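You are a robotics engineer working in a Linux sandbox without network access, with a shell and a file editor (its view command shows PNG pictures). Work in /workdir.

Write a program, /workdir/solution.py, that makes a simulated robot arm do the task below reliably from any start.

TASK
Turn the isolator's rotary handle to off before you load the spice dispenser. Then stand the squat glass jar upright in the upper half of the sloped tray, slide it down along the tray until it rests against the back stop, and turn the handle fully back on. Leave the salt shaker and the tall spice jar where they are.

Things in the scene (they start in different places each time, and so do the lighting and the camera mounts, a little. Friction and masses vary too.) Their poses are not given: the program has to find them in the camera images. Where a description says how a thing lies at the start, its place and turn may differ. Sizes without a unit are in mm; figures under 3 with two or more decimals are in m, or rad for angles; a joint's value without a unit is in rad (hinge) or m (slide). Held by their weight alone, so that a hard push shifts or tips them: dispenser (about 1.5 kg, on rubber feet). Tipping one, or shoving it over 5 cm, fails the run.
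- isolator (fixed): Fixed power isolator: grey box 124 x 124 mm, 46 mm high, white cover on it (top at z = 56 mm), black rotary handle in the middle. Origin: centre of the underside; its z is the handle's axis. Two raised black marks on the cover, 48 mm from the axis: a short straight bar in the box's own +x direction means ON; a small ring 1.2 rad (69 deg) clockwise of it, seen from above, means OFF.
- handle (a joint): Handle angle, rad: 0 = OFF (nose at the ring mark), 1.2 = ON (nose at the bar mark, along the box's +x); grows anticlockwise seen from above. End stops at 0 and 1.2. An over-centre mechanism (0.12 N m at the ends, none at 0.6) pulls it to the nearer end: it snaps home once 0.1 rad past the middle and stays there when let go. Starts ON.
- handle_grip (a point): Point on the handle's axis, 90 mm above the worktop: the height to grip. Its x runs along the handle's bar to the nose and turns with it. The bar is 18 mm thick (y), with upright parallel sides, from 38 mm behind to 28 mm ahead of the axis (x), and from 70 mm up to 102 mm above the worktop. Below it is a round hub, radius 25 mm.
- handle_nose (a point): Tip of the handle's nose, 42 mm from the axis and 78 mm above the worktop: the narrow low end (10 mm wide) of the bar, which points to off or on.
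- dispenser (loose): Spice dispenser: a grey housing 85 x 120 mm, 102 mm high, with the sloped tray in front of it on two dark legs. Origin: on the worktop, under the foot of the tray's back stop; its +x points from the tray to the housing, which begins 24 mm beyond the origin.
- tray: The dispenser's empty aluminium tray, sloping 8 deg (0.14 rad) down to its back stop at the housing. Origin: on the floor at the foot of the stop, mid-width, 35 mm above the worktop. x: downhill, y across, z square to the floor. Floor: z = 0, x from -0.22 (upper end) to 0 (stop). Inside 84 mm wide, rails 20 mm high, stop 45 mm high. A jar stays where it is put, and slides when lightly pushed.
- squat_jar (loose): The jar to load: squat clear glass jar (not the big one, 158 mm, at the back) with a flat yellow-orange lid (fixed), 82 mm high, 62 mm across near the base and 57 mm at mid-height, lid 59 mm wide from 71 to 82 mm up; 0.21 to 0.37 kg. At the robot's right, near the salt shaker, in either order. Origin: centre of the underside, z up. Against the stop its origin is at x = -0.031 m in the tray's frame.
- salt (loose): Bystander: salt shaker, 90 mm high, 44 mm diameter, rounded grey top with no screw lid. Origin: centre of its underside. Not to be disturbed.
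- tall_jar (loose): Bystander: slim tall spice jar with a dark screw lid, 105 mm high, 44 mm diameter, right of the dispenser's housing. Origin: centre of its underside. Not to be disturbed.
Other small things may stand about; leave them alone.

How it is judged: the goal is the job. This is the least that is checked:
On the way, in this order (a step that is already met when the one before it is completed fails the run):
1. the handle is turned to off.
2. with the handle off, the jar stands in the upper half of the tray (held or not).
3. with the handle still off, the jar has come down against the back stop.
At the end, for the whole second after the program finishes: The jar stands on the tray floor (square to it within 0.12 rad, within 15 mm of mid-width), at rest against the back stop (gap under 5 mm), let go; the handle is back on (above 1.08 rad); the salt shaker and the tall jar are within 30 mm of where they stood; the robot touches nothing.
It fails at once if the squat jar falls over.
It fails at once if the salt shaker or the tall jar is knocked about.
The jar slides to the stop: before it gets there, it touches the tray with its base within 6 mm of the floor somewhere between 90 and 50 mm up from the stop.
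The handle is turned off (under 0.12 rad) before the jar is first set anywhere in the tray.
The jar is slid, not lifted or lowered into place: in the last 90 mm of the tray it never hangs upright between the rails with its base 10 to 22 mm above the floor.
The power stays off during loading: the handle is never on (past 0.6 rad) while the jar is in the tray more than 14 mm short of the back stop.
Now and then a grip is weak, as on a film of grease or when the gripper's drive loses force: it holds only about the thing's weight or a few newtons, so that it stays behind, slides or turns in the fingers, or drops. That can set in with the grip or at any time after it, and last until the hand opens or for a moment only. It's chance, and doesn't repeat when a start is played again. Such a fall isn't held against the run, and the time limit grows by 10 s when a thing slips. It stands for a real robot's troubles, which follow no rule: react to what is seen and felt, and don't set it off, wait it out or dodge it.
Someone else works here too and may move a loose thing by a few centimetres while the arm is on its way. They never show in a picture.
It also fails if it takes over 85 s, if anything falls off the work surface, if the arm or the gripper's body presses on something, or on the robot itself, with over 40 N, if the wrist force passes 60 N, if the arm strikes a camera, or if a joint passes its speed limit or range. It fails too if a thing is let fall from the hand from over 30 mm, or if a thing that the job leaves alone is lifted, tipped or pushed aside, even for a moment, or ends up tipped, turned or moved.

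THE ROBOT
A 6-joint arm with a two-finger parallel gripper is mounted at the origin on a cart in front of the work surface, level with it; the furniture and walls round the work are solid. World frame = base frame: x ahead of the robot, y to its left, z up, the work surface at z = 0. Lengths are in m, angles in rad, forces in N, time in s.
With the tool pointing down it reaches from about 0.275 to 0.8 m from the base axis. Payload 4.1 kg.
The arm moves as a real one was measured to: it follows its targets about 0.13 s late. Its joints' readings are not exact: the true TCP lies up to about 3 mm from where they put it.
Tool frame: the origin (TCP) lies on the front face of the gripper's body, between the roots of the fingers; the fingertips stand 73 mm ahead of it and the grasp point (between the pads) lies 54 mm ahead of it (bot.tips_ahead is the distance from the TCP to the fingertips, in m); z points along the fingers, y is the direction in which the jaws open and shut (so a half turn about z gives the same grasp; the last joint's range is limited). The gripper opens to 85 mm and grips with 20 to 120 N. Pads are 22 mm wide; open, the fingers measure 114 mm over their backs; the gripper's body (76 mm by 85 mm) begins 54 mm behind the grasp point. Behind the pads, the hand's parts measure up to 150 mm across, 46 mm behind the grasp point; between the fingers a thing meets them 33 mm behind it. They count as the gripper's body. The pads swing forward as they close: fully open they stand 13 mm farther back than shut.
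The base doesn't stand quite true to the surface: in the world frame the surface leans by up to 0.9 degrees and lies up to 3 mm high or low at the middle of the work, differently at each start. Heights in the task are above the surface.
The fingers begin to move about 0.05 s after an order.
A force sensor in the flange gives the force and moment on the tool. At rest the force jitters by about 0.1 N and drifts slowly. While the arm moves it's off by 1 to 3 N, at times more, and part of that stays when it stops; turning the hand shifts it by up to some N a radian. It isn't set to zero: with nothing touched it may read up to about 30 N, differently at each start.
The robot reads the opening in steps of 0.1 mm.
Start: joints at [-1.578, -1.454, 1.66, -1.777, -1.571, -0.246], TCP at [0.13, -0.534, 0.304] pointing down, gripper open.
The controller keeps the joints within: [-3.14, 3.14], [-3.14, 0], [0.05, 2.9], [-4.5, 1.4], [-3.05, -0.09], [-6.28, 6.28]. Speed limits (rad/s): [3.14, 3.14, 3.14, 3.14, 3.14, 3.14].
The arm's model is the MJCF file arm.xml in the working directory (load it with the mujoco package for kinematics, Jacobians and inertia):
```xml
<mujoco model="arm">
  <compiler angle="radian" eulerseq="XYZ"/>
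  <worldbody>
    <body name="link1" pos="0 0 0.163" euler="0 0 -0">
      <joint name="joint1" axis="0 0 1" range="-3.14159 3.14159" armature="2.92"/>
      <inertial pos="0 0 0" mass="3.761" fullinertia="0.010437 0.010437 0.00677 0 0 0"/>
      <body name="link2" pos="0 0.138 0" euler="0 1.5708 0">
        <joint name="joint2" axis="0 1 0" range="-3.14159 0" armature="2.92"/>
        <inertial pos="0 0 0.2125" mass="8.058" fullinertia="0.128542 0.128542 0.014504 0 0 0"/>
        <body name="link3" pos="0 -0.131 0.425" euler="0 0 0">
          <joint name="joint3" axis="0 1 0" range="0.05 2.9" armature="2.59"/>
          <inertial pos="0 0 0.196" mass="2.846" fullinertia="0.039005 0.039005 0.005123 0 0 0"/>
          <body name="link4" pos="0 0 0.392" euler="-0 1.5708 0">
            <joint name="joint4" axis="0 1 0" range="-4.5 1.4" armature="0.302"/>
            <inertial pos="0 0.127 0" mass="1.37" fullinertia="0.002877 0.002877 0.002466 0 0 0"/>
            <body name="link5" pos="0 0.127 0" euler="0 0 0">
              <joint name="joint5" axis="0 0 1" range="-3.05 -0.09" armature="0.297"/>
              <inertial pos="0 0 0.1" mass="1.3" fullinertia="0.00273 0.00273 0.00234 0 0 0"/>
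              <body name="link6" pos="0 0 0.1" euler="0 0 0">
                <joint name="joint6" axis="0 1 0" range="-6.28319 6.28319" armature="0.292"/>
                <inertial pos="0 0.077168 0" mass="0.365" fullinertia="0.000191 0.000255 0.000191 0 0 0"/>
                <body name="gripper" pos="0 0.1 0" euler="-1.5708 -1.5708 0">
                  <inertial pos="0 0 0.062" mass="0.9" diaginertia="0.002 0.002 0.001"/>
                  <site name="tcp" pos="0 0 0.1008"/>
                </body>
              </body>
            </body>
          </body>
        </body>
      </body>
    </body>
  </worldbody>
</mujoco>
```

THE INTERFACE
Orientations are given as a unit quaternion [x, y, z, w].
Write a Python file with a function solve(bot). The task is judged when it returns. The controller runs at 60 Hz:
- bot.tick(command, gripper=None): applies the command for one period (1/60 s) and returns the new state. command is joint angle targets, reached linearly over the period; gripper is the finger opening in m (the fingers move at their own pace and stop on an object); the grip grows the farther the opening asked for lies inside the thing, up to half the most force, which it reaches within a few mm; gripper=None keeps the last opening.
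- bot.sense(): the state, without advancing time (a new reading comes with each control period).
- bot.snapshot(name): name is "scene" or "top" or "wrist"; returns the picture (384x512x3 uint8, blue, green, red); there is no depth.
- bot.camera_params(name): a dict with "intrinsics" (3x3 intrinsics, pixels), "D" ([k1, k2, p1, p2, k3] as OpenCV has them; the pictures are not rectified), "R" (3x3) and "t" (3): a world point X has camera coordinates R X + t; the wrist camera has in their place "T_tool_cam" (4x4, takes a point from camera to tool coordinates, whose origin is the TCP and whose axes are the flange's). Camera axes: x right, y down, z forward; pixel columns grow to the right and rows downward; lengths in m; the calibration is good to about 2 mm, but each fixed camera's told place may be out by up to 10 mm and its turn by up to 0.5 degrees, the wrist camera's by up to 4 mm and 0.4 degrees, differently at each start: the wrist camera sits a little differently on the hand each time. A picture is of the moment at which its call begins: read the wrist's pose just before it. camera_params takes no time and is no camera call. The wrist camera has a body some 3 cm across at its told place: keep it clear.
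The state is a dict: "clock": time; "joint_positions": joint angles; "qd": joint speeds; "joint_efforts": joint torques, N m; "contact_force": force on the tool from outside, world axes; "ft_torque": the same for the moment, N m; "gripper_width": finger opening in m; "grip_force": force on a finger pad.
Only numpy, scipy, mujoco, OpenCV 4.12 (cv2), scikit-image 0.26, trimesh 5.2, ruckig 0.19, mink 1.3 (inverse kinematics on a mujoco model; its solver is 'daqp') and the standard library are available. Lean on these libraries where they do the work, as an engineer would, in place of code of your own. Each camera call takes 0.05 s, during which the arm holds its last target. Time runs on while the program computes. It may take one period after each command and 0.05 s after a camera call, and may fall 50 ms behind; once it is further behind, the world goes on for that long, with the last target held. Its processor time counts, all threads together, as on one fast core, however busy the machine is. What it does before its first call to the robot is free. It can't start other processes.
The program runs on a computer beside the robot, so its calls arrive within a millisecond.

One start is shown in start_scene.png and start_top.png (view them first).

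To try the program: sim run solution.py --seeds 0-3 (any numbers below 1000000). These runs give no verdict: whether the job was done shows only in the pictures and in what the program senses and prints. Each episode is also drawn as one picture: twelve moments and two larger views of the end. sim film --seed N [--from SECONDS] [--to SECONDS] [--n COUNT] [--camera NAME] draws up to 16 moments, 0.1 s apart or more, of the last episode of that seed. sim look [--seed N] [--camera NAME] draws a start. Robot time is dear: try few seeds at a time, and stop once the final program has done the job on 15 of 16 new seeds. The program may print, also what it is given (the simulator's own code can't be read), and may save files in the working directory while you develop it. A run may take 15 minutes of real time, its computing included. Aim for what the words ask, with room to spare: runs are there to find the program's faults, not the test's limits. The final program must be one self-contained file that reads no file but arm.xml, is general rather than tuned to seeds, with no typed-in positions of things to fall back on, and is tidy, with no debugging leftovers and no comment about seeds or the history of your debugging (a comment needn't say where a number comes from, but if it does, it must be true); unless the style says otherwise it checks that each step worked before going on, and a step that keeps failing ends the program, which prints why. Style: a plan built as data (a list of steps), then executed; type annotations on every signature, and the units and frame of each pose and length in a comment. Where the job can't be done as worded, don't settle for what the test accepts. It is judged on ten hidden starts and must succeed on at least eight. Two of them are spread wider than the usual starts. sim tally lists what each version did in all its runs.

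View /workdir/start_scene.png

View /workdir/start_top.png

```bash
cd /workdir; ls -la; sim --help; cat arm.xml | head -5; nproc; python -V
```

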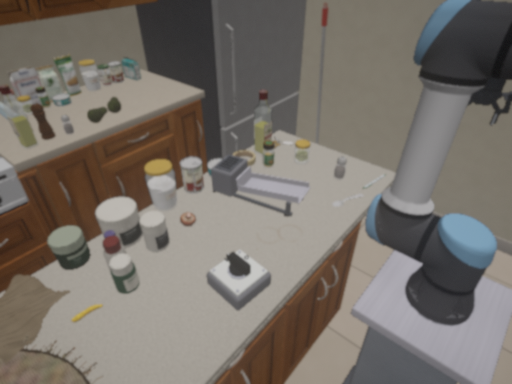

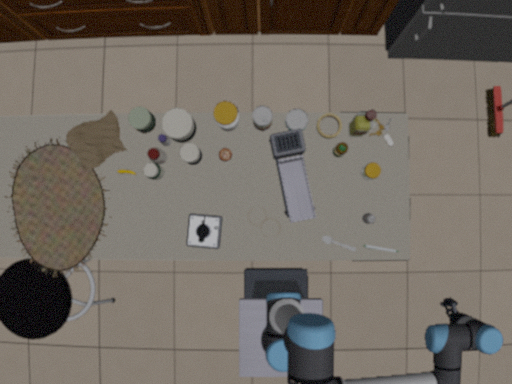

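```text
total 548
drwxr-xr-x  3 agent agent   4096 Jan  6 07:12 .
drwxr-xr-x 23 root  root    4096 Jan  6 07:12 ..
-rw-r--r--  1 agent agent   1908 Jan  1  1970 arm.xml
drwxr-xr-x  2 agent agent   4096 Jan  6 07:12 pics
-rw-r--r--  1 agent agent 219099 Jan  1  1970 start_scene.png
-rw-r--r--  1 agent agent 320690 Jan  1  1970 start_top.png
usage: sim [-h] {run,look,film,tally} ...

positional arguments:
  {run,look,film,tally}

options:
  -h, --help            show this help message and exit
<mujoco model="arm">
  <compiler angle="radian" eulerseq="XYZ"/>
  <worldbody>
    <body name="link1" pos="0 0 0.163" euler="0 0 -0">
      <joint name="joint1" axis="0 0 1" range="-3.14159 3.14159" armature="2.92"/>
4
Python 3.13.15
```

```bash
cd /workdir; for c in run look film tally; do sim $c --help; done; ls pics; sim look --seed 1; sim look --seed 1 --camera wrist; ls pics
```

```text
usage: sim run [-h] [--seeds SEEDS] [--film] program

positional arguments:
  program

options:
  -h, --help     show this help message and exit
  --seeds SEEDS
  --film
usage: sim look [-h] [--seed SEED] [--camera CAMERA]

options:
  -h, --help       show this help message and exit
  --seed SEED
  --camera CAMERA
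usage: sim film [-h] [--seed SEED] [--from START] [--to STOP] [--n N]
                [--camera CAMERA]

options:
  -h, --help       show this help message and exit
  --seed SEED
  --from START
  --to STOP
  --n N
  --camera CAMERA
usage: sim tally [-h] [program]

positional arguments:
  program

options:
  -h, --help  show this help message and exit
picture: /workdir/pics/look_1.png
picture: /workdir/pics/look_2.png
look_1.png
look_2.png
```

View /workdir/pics/look_1.png

View /workdir/pics/look_2.png

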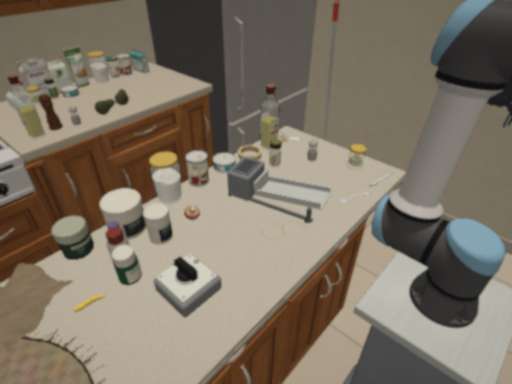

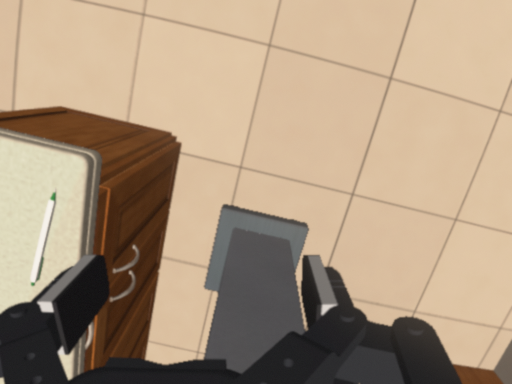

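```bash
cd /workdir; mkdir -p d; cat > p0.py <<'E'
import numpy as np, cv2, pickle, time, os
def solve(bot):
    s=bot.sense()
    out={'s':s}
    for n in ('scene','top','wrist'):
        out[n]=(bot.snapshot(n),bot.camera_params(n))
    k=len(os.listdir('d'))
    pickle.dump(out,open(f'd/s{time.time_ns()}.pkl','wb'))
    np.set_printoptions(precision=4,suppress=True)
    print(s,bot.tips_ahead,[a for a in dir(bot) if a[0]!='_'])
    for n in ('scene','top','wrist'): print(n,out[n][1])
E
time sim run p0.py --seeds 0-7 | head -120; ls d
```

```text
seed 0: ran (1.45 s)
  peaks (forces smoothed over 0.04 s; joint_speed as a share of its limit): {'wrist_N': 0.02, 'joint_speed': 0.0}
  printed:
    {'clock': 0.0, 'joint_positions': array([-1.5781, -1.4535,  1.66  , -1.7773, -1.5708, -0.2461]), 'qd': array([ 0.0013, -0.0009, -0.0029, -0.0004, -0.0025,  0.    ]), 'joint_efforts': array([ -0.1107, -27.5961, -22.7504,  -2.5442,   0.0019,   0.003 ]), 'contact_force': array([  5.8948,  11.2962, -18.9189]), 'ft_torque': array([ 0.395 , -0.0185,  0.1129]), 'grip_force': 0.0, 'gripper_width': 0.08544600000000001} 0.0726 ['PlanningError', 'camera_params', 'sense', 'snapshot', 'tick', 'tips_ahead']
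    scene {'intrinsics': array([[348.6393,   0.    , 249.4688],
           [  0.    , 348.6393, 194.1604],
           [  0.    ,   0.    ,   1.    ]]), 'D': array([0.0211, 0.    , 0.    , 0.    , 0.    ]), 'R': array([[-0.7707, -0.6367, -0.0264],
           [-0.3802,  0.4926, -0.7828],
           [ 0.5113, -0.5933, -0.6217]]), 't': array([0.4384, 0.2422, 0.8773])}
    top {'intrinsics': array([[445.0012,   0.    , 261.2453],
           [  0.    , 445.0012, 193.467 ],
           [  0.    ,   0.    ,   1.    ]]), 'D': array([-0.124,  0.   ,  0.   ,  0.   ,  0.   ]), 'R': array([[-0.0002, -1.    , -0.0074],
           [-0.9985,  0.0006, -0.0556],
           [ 0.0556,  0.0074, -0.9984]]), 't': array([0.0779, 0.5704, 1.6419])}
    wrist {'intrinsics': array([[336.8304,   0.    , 258.7407],
           [  0.    , 336.8304, 191.6158],
           [  0.    ,   0.    ,   1.    ]]), 'D': array([-0.0753,  0.    ,  0.    ,  0.    ,  0.    ]), 'T_tool_cam': array([[ 0.0004, -0.9555, -0.2949,  0.0748],
           [ 1.    ,  0.0001,  0.001 ,  0.022 ],
           [-0.001 , -0.2949,  0.9555, -0.0707],
           [ 0.    ,  0.    ,  0.    ,  1.    ]])}
seed 1: ran (1.45 s)
  peaks (forces smoothed over 0.04 s; joint_speed as a share of its limit): {'wrist_N': 0.03, 'joint_speed': 0.0}
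  printed:
    {'clock': 0.0, 'joint_positions': array([-1.5781, -1.4535,  1.66  , -1.7773, -1.5708, -0.2461]), 'qd': array([-0.0004,  0.0003, -0.0025,  0.    ,  0.0029,  0.0027]), 'joint_efforts': array([  0.3794, -27.9679, -22.692 ,  -2.5279,   0.0296,   0.0068]), 'contact_force': array([  1.6729, -10.793 ,  -4.8791]), 'ft_torque': array([ 0.0354, -0.0067,  0.0399]), 'grip_force': 0.0, 'gripper_width': 0.08544600000000001} 0.0726 ['PlanningError', 'camera_params', 'sense', 'snapshot', 'tick', 'tips_ahead']
    scene {'intrinsics': array([[348.6393,   0.    , 249.4688],
           [  0.    , 348.6393, 194.1604],
           [  0.    ,   0.    ,   1.    ]]), 'D': array([0.0211, 0.    , 0.    , 0.    , 0.    ]), 'R': array([[-0.7381, -0.6747,  0.0037],
           [-0.4214,  0.4567, -0.7835],
           [ 0.5269, -0.5799, -0.6214]]), 't': array([0.4801, 0.2633, 0.8675])}
    top {'intrinsics': array([[445.0012,   0.    , 261.2453],
           [  0.    , 445.0012, 193.467 ],
           [  0.    ,   0.    ,   1.    ]]), 'D': array([-0.124,  0.   ,  0.   ,  0.   ,  0.   ]), 'R': array([[-0.0191, -0.9998,  0.0026],
           [-0.9995,  0.0191, -0.0235],
           [ 0.0234, -0.003 , -0.9997]]), 't': array([0.0768, 0.5306, 1.6501])}
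    wrist {'intrinsics': array([[336.8304,   0.    , 258.7407],
           [  0.    , 336.8304, 191.6158],
           [  0.    ,   0.    ,   1.    ]]), 'D': array([-0.0753,  0.    ,  0.    ,  0.    ,  0.    ]), 'T_tool_cam': array([[ 0.0004, -0.9555, -0.2949,  0.0748],
           [ 1.    ,  0.0001,  0.001 ,  0.022 ],
           [-0.001 , -0.2949,  0.9555, -0.0707],
           [ 0.    ,  0.    ,  0.    ,  1.    ]])}
seed 2: ran (1.45 s)
  peaks (forces smoothed over 0.04 s; joint_speed as a share of its limit): {'wrist_N': 0.02, 'joint_speed': 0.0}
  printed:
    {'clock': 0.0, 'joint_positions': array([-1.5781, -1.4535,  1.66  , -1.7773, -1.5708, -0.2461]), 'qd': array([-0.0009, -0.0012,  0.0018,  0.0006,  0.0024, -0.0024]), 'joint_efforts': array([ -0.2254, -27.5311, -22.762 ,  -2.5476,  -0.0023,  -0.0054]), 'contact_force': array([ -0.441 ,  -4.093 , -16.2421]), 'ft_torque': array([ 0.0676, -0.2488,  0.0621]), 'grip_force': 0.0, 'gripper_width': 0.08544600000000001} 0.0726 ['PlanningError', 'camera_params', 'sense', 'snapshot', 'tick', 'tips_ahead']
    scene {'intrinsics': array([[348.6393,   0.    , 249.4688],
           [  0.    , 348.6393, 194.1604],
           [  0.    ,   0.    ,   1.    ]]), 'D': array([0.0211, 0.    , 0.    , 0.    , 0.    ]), 'R': array([[-0.7463, -0.6656, -0.0097],
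           [-0.41  ,  0.4711, -0.781 ],
           [ 0.5244, -0.5789, -0.6245]]), 't': array([0.441 , 0.2517, 0.8754])}
    top {'intrinsics': array([[445.0012,   0.    , 261.2453],
           [  0.    , 445.0012, 193.467 ],
           [  0.    ,   0.    ,   1.    ]]), 'D': array([-0.124,  0.   ,  0.   ,  0.   ,  0.   ]), 'R': array([[-0.03  , -0.9994, -0.0159],
           [-0.9978,  0.0309, -0.0585],
           [ 0.059 ,  0.0141, -0.9982]]), 't': array([0.0839, 0.5547, 1.6628])}
    wrist {'intrinsics': array([[336.8304,   0.    , 258.7407],
           [  0.    , 336.8304, 191.6158],
           [  0.    ,   0.    ,   1.    ]]), 'D': array([-0.0753,  0.    ,  0.    ,  0.    ,  0.    ]), 'T_tool_cam': array([[ 0.0004, -0.9555, -0.2949,  0.0748],
           [ 1.    ,  0.0001,  0.001 ,  0.022 ],
           [-0.001 , -0.2949,  0.9555, -0.0707],
           [ 0.    ,  0.    ,  0.    ,  1.    ]])}
seed 3: ran (1.45 s)
  peaks (forces smoothed over 0.04 s; joint_speed as a share of its limit): {'wrist_N': 0.03, 'joint_speed': 0.0}
  printed:
    {'clock': 0.0, 'joint_positions': array([-1.5781, -1.4535,  1.66  , -1.7773, -1.5708, -0.2461]), 'qd': array([-0.0013,  0.0015,  0.0005,  0.0016, -0.0006, -0.0013]), 'joint_efforts': array([ -0.4793, -27.7725, -22.7283,  -2.5298,  -0.0187,  -0.0012]), 'contact_force': array([5.3392, 0.005 , 0.5503]), 'ft_torque': array([-0.0112, -0.0671,  0.0495]), 'grip_force': 0.0, 'gripper_width': 0.08544600000000001} 0.0726 ['PlanningError', 'camera_params', 'sense', 'snapshot', 'tick', 'tips_ahead']
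    scene {'intrinsics': array([[348.6393,   0.    , 249.4688],
           [  0.    , 348.6393, 194.1604],
           [  0.    ,   0.    ,   1.    ]]), 'D': array([0.0211, 0.    , 0.    , 0.    , 0.    ]), 'R': array([[-0.7321, -0.6812,  0.0052],
           [-0.4178,  0.443 , -0.7932],
           [ 0.538 , -0.5829, -0.6089]]), 't': array([0.4539, 0.2666, 0.8711])}
    top {'intrinsics': array([[445.0012,   0.    , 261.2453],
           [  0.    , 445.0012, 193.467 ],
           [  0.    ,   0.    ,   1.    ]]), 'D': array([-0.124,  0.   ,  0.   ,  0.   ,  0.   ]), 'R': array([[-0.0123, -0.9999, -0.0042],
           [-0.9983,  0.0126, -0.057 ],
           [ 0.057 ,  0.0035, -0.9984]]), 't': array([0.066 , 0.5466, 1.6561])}
    wrist {'intrinsics': array([[336.8304,   0.    , 258.7407],
           [  0.    , 336.8304, 191.6158],
           [  0.    ,   0.    ,   1.    ]]), 'D': array([-0.0753,  0.    ,  0.    ,  0.    ,  0.    ]), 'T_tool_cam': array([[ 0.0004, -0.9555, -0.2949,  0.0748],
           [ 1.    ,  0.0001,  0.001 ,  0.022 ],
           [-0.001 , -0.2949,  0.9555, -0.0707],
           [ 0.    ,  0.    ,  0.    ,  1.    ]])}
seed 4: ran (1.51 s, 0.06 s of it while the program computed)
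  peaks (forces smoothed over 0.04 s; joint_speed as a share of its limit): {'wrist_N': 0.02, 'joint_speed': 0.0}
  printed:
    {'clock': 0.0, 'joint_positions': array([-1.5781, -1.4535,  1.66  , -1.7773, -1.5708, -0.2461]), 'qd': array([ 0.0002,  0.0007, -0.0007, -0.0011, -0.0012,  0.0005]), 'joint_efforts': array([  0.3039, -28.0512, -22.688 ,  -2.5233,   0.0095,  -0.004 ]), 'contact_force': array([-13.318 ,  -1.138 ,  -4.0146]), 'ft_torque': array([-0.063 ,  0.3685,  0.1183]), 'grip_force': 0.0, 'gripper_width': 0.08544600000000001} 0.0726 ['PlanningError', 'camera_params', 'sense', 'snapshot', 'tick', 'tips_ahead']
    scene {'intrinsics': array([[348.6393,   0.    , 249.4688],
           [  0.    , 348.6393, 194.1604],
           [  0.    ,   0.    ,   1.    ]]), 'D': array([0.0211, 0.    , 0.    , 0.    , 0.    ]), 'R': array([[-0.7488, -0.6625,  0.0175],
           [-0.4248,  0.4595, -0.78  ],
           [ 0.5087, -0.5915, -0.6256]]), 't': array([0.4585, 0.2705, 0.9041])}
    top {'intrinsics': array([[445.0012,   0.    , 261.2453],
           [  0.    , 445.0012, 193.467 ],
           [  0.    ,   0.    ,   1.    ]]), 'D': array([-0.124,  0.   ,  0.   ,  0.   ,  0.   ]), 'R': array([[-0.035 , -0.9994,  0.0064],
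           [-0.9981,  0.0346, -0.0501],
           [ 0.0498, -0.0082, -0.9987]]), 't': array([0.0797, 0.5695, 1.6336])}
    wrist {'intrinsics': array([[336.8304,   0.    , 258.7407],
           [  0.    , 336.8304, 191.6158],
           [  0.    ,   0.    ,   1.    ]]), 'D': array([-0.0753,  0.    ,  0.    ,  0.    ,  0.    ]), 'T_tool_cam': array([[ 0.0004, -0.9555, -0.2949,  0.0748],
           [ 1.    ,  0.0001,  0.001 ,  0.022 ],
           [-0.001 , -0.2949,  0.9555, -0.0707],
           [ 0.    ,  0.    ,  0.    ,  1.    ]])}
seed 5: ran (1.45 s)
  peaks (forces smoothed over 0.04 s; joint_speed as a share of its limit): {'wrist_N': 0.02, 'joint_speed': 0.0}
  printed:
    {'clock': 0.0, 'joint_positions': array([-1.5781, -1.4535,  1.66  , -1.7773, -1.5708, -0.2461]), 'qd': array([ 0.0005,  0.003 , -0.0018, -0.0026,  0.0008, -0.0002]), 'joint_efforts': array([ -0.1837, -27.4531, -22.7846,  -2.5453,  -0.006 ,   0.0035]), 'contact_force': array([  2.5709, -13.2814,  -2.602 ]), 'ft_torque': array([-0.9059, -0.0919, -0.4351]), 'grip_force': 0.0, 'gripper_width': 0.08544600000000001} 0.0726 ['PlanningError', 'camera_params', 'sense', 'snapshot', 'tick', 'tips_ahead']
    scene {'intrinsics': array([[348.6393,   0.    , 249.4688],
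           [  0.    , 348.6393, 194.1604],
           [  0.    ,   0.    ,   1.    ]]), 'D': array([0.0211, 0.    , 0.    , 0.    , 0.    ]), 'R': array([[-0.7395, -0.673 , -0.0149],
           [-0.3933,  0.4499, -0.8018],
           [ 0.5463, -0.5871, -0.5974]]), 't': array([0.4786, 0.276 , 0.868 ])}
    top {'intrinsics': array([[445.0012,   0.    , 261.2453],
           [  0.    , 445.0012, 193.467 ],
           [  0.    ,   0.    ,   1.    ]]), 'D': array([-0.124,  0.   ,  0.   ,  0.   ,  0.   ]), 'R': array([[-0.023 , -0.9997, -0.0109],
           [-0.9976,  0.0237, -0.0646],
           [ 0.0649,  0.0094, -0.9978]]), 't': array([0.0748, 0.5573, 1.6543])}
    wrist {'intrinsics': array([[336.8304,   0.    , 258.7407],
           [  0.    , 336.8304, 191.6158],
           [  0.    ,   0.    ,   1.    ]]), 'D': array([-0.0753,  0.    ,  0.    ,  0.    ,  0.    ]), 'T_tool_cam': array([[ 0.0004, -0.9555, -0.2949,  0.0748],
           [ 1.    ,  0.0001,  0.001 ,  0.022 ],
           [-0.001 , -0.2949,  0.9555, -0.0707],
           [ 0.    ,  0.    ,  0.    ,  1.    ]])}
s1799219684297632258.pkl
s1799219686172382269.pkl
s1799219687032364958.pkl
s1799219687229067828.pkl
s1799219690975378627.pkl
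s1799219694451574070.pkl
s1799219696906466083.pkl
s1799219697212860210.pkl

real	0m51.347s
user	0m0.040s
sys	0m0.008s
```

```bash
cd /workdir; cat > v0.py <<'E'
import numpy as np, cv2, pickle, glob
def ortho(img,c,z,x0=.2,x1=.9,y0=-.55,y1=.5,res=.0015):
    xs=np.arange(x1,x0,-res); ys=np.arange(y1,y0,-res)
    Y,X=np.meshgrid(ys,xs); P=np.stack([X,Y,np.full_like(X,z)],-1).reshape(-1,3)
    uv,_=cv2.projectPoints(P,cv2.Rodrigues(c['R'])[0],c['t'],c['intrinsics'],c['D'])
    m=uv.reshape(*X.shape,2).astype(np.float32)
    return cv2.remap(img,m[...,0],m[...,1],cv2.INTER_CUBIC)
T=[];S=[]
for f in sorted(glob.glob('d/s*.pkl')):
    o=pickle.load(open(f,'rb')); T.append(ortho(*o['top'],.05)); S.append(cv2.resize(o['scene'][0][80:330,130:420],(700,603),interpolation=cv2.INTER_CUBIC))
g=lambda T:np.vstack([np.hstack(T[i:i+2]) for i in range(0,len(T),2)])
cv2.imwrite('pics/t.png',g(T)); cv2.imwrite('pics/s.png',g(S[:4]))
E
python v0.py
```

View /workdir/pics/t.png

View /workdir/pics/s.png

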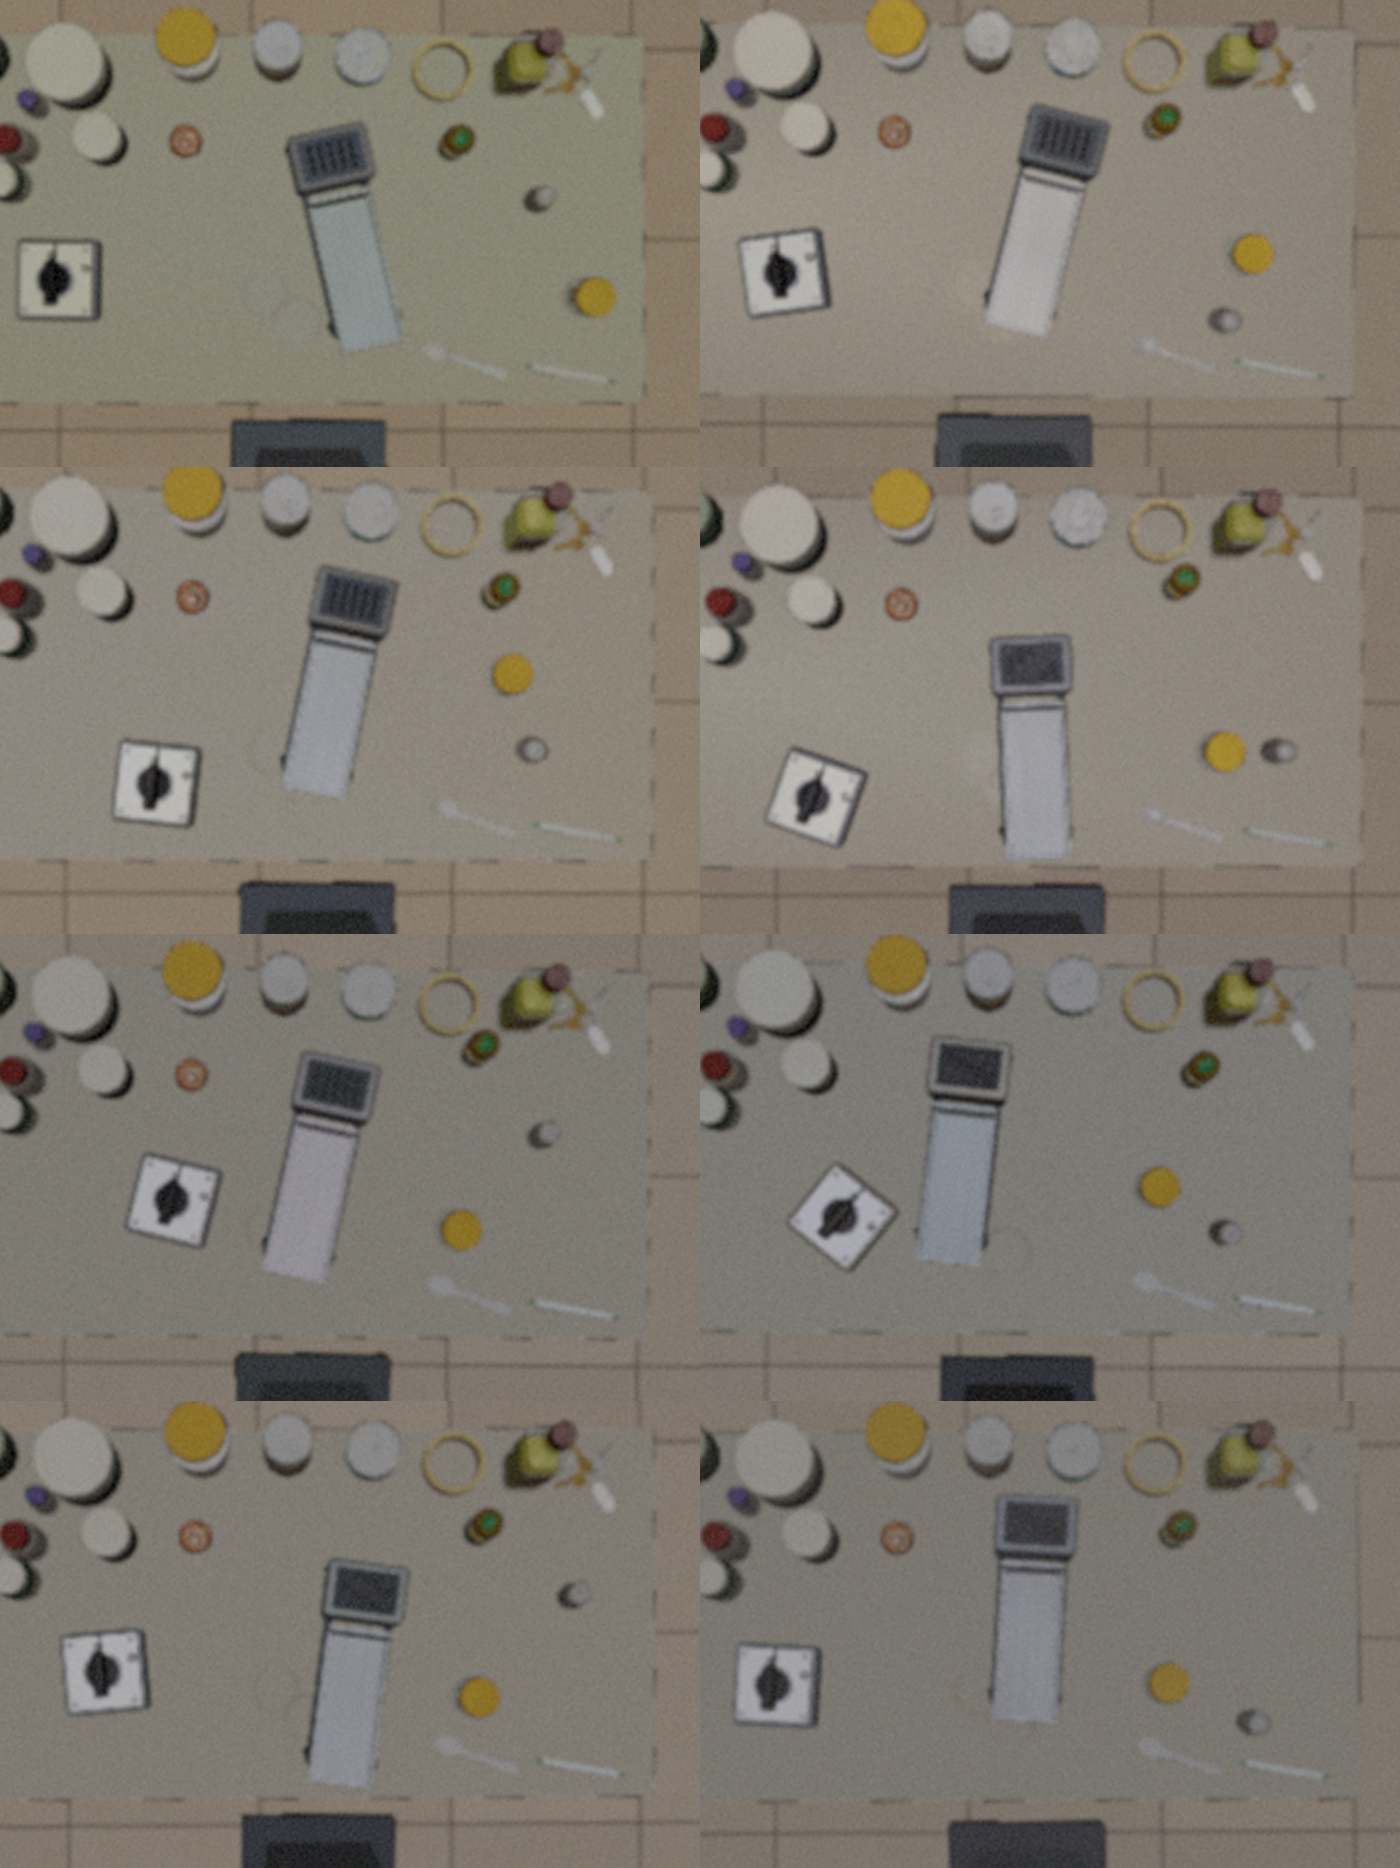

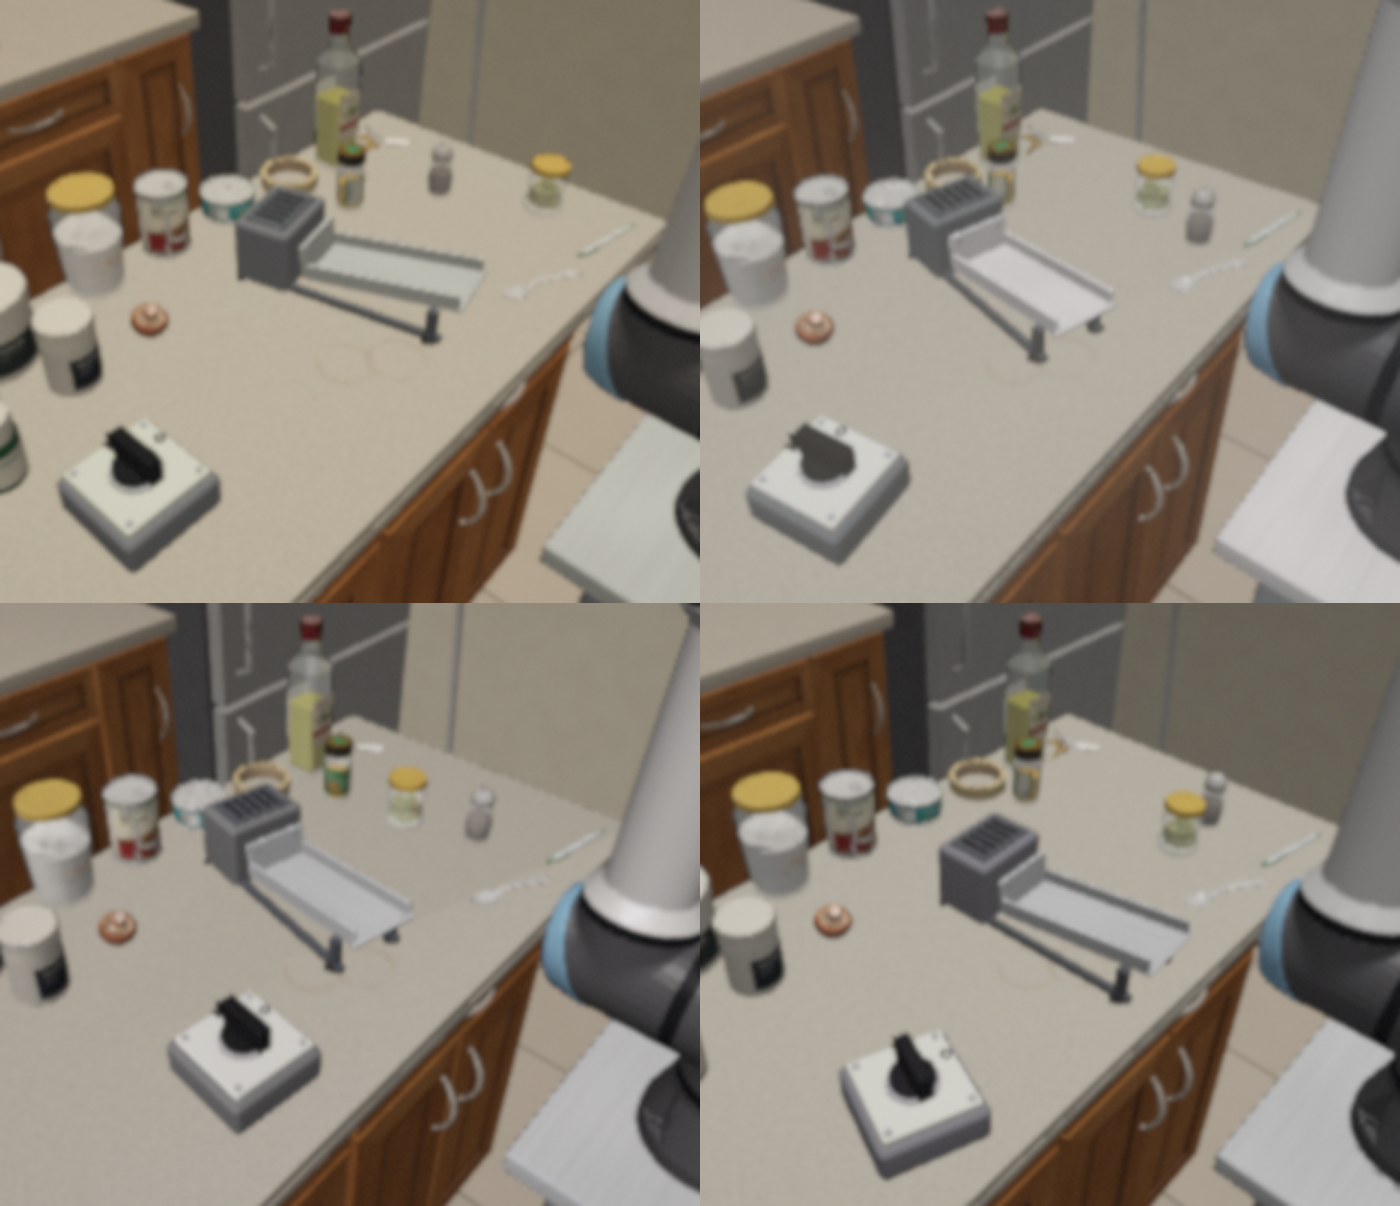

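```bash
cd /workdir; cat > c0.py <<'E'
import numpy as np, cv2, pickle, glob, time
from v0 import ortho
RES=.003; X1,Y1=.92,.62
def tmpl(draw,half,yaw):
    n=int(half/RES); S=4
    g=(n-(np.arange((2*n+1)*S)-(S-1)/2)/S)*RES
    Y,X=np.meshgrid(g,g); c,s=np.cos(yaw),np.sin(yaw)
    return cv2.resize(draw(c*X+s*Y,-s*X+c*Y).astype(np.float32),(2*n+1,)*2,interpolation=cv2.INTER_AREA)
def box(x,y,x0,x1,h): return (x>x0)&(x<x1)&(abs(y)<h)
def iso(x,y):
    t=np.zeros_like(x); t[box(x,y,-.062,.062,.062)]=-.5; t[box(x,y,-.056,.056,.056)]=.6
    t[(np.hypot(x,y)<.025)|box(x,y,-.038,.028,.009)|box(x,y,0,.042,.005)|box(x,y,0,.055,.002)]=-1.5
    t[np.hypot(x-.048*np.cos(1.2),y+.048*np.sin(1.2))<.006]=-.3
    return t
def dis(x,y):
    x=x-.055
    t=np.zeros_like(x); t[box(x,y,-.22,0,.05)]=-.3; t[box(x,y,-.22,.02,.044)]=.3
    t[box(x,y,.024,.109,.06)]=-.5; t[box(x,y,.037,.096,.046)]=-1
    return t
def find(g,draw,half):
    best=[]
    n=int(half/RES); gp=cv2.copyMakeBorder(g,n,n,n,n,cv2.BORDER_CONSTANT,value=float(np.median(g)))
    for yaw in np.arange(-np.pi,np.pi,np.pi/24):
        r=cv2.matchTemplate(gp,tmpl(draw,half,yaw),cv2.TM_CCOEFF_NORMED)
        _,m,_,l=cv2.minMaxLoc(r); best.append((m,X1-l[1]*RES,Y1-l[0]*RES,yaw))
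    best.sort(reverse=True); b=best[0]
    o=[c for c in best if abs((c[3]-b[3]+np.pi)%(2*np.pi)-np.pi)>.6][0]
    return np.round(b,3),np.round(o,3)
for f in sorted(glob.glob('d/s*.pkl')):
    o=pickle.load(open(f,'rb')); t=time.time()
    g=lambda z:ortho(*o['top'],z,.24,X1,-.55,Y1,RES).astype(np.float32).mean(2)
    print(find(g(.06),iso,.075),find(g(.085),dis,.18),time.time()-t)
E
sed -i 's/^T=\[\];S=\[\]/if __name__!="__main__": glob=type("g",(),{"glob":staticmethod(lambda p:[])})\nT=[];S=[]/; s/^cv2.imwrite/if T: cv2.imwrite/' v0.py; python c0.py
python - <<'E'
import mujoco,numpy as np
m=mujoco.MjModel.from_xml_path('/workdir/arm.xml');d=mujoco.MjData(m);d.qpos[:]=[-1.578, -1.454, 1.66, -1.777, -1.571, -0.246];mujoco.mj_forward(m,d);print(d.site_xpos,d.site_xmat.reshape(3,3))
E
```

```text
(array([ 0.847,  0.482,  0.416, -0.   ]), array([ 0.819,  0.482,  0.416, -3.142])) (array([ 0.763,  0.536, -0.019,  0.262]), array([ 0.71 ,  0.776,  0.038, -2.88 ])) 0.7757277488708496
(array([0.869, 0.491, 0.377, 0.131]), array([ 0.839,  0.491,  0.377, -3.011])) (array([ 0.861,  0.563, -0.01 , -0.262]), array([ 0.663,  0.803, -0.058,  3.011])) 0.6387944221496582
(array([ 0.895,  0.425,  0.269, -0.131]), array([0.865, 0.425, 0.269, 3.011])) (array([ 0.851,  0.569, -0.001, -0.262]), array([ 0.729,  0.812, -0.043,  3.011])) 0.6260128021240234
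(array([ 0.863,  0.404,  0.329, -0.393]), array([0.846, 0.404, 0.329, 2.749])) (array([ 0.863,  0.479,  0.002, -0.   ]), array([ 0.651,  0.719, -0.01 ,  3.011])) 0.6331217288970947
(array([ 0.905,  0.5  ,  0.242, -0.262]), array([0.879, 0.5  , 0.242, 2.88 ])) (array([ 0.817,  0.545,  0.026, -0.262]), array([ 0.717,  0.785, -0.016,  3.011])) 0.6303346157073975
(array([ 0.901,  0.476,  0.29 , -0.654]), array([0.869, 0.476, 0.29 , 2.487])) (array([ 0.7  ,  0.566,  0.107, -0.131]), array([ 0.638,  0.905, -0.235, -2.618])) 0.6453449726104736
(array([0.868, 0.494, 0.344, 0.131]), array([ 0.84 ,  0.494,  0.344, -3.011])) (array([ 0.858,  0.488, -0.025, -0.131]), array([ 0.682,  0.731, -0.025, -3.011])) 0.6312875747680664
(array([ 0.84 ,  0.476,  0.389, -0.   ]), array([ 0.816,  0.473,  0.389, -3.142])) (array([ 0.82 ,  0.581,  0.005, -0.   ]), array([ 0.702,  0.827, -0.016,  3.011])) 0.6284606456756592
[[ 0.13011374 -0.53422949  0.30414047]] [[ 2.36536845e-01 -9.71622497e-01 -2.08651150e-04]
 [-9.71622510e-01 -2.36536806e-01 -1.95723361e-04]
 [ 1.40815545e-04  2.49025940e-04 -9.99999959e-01]]
```

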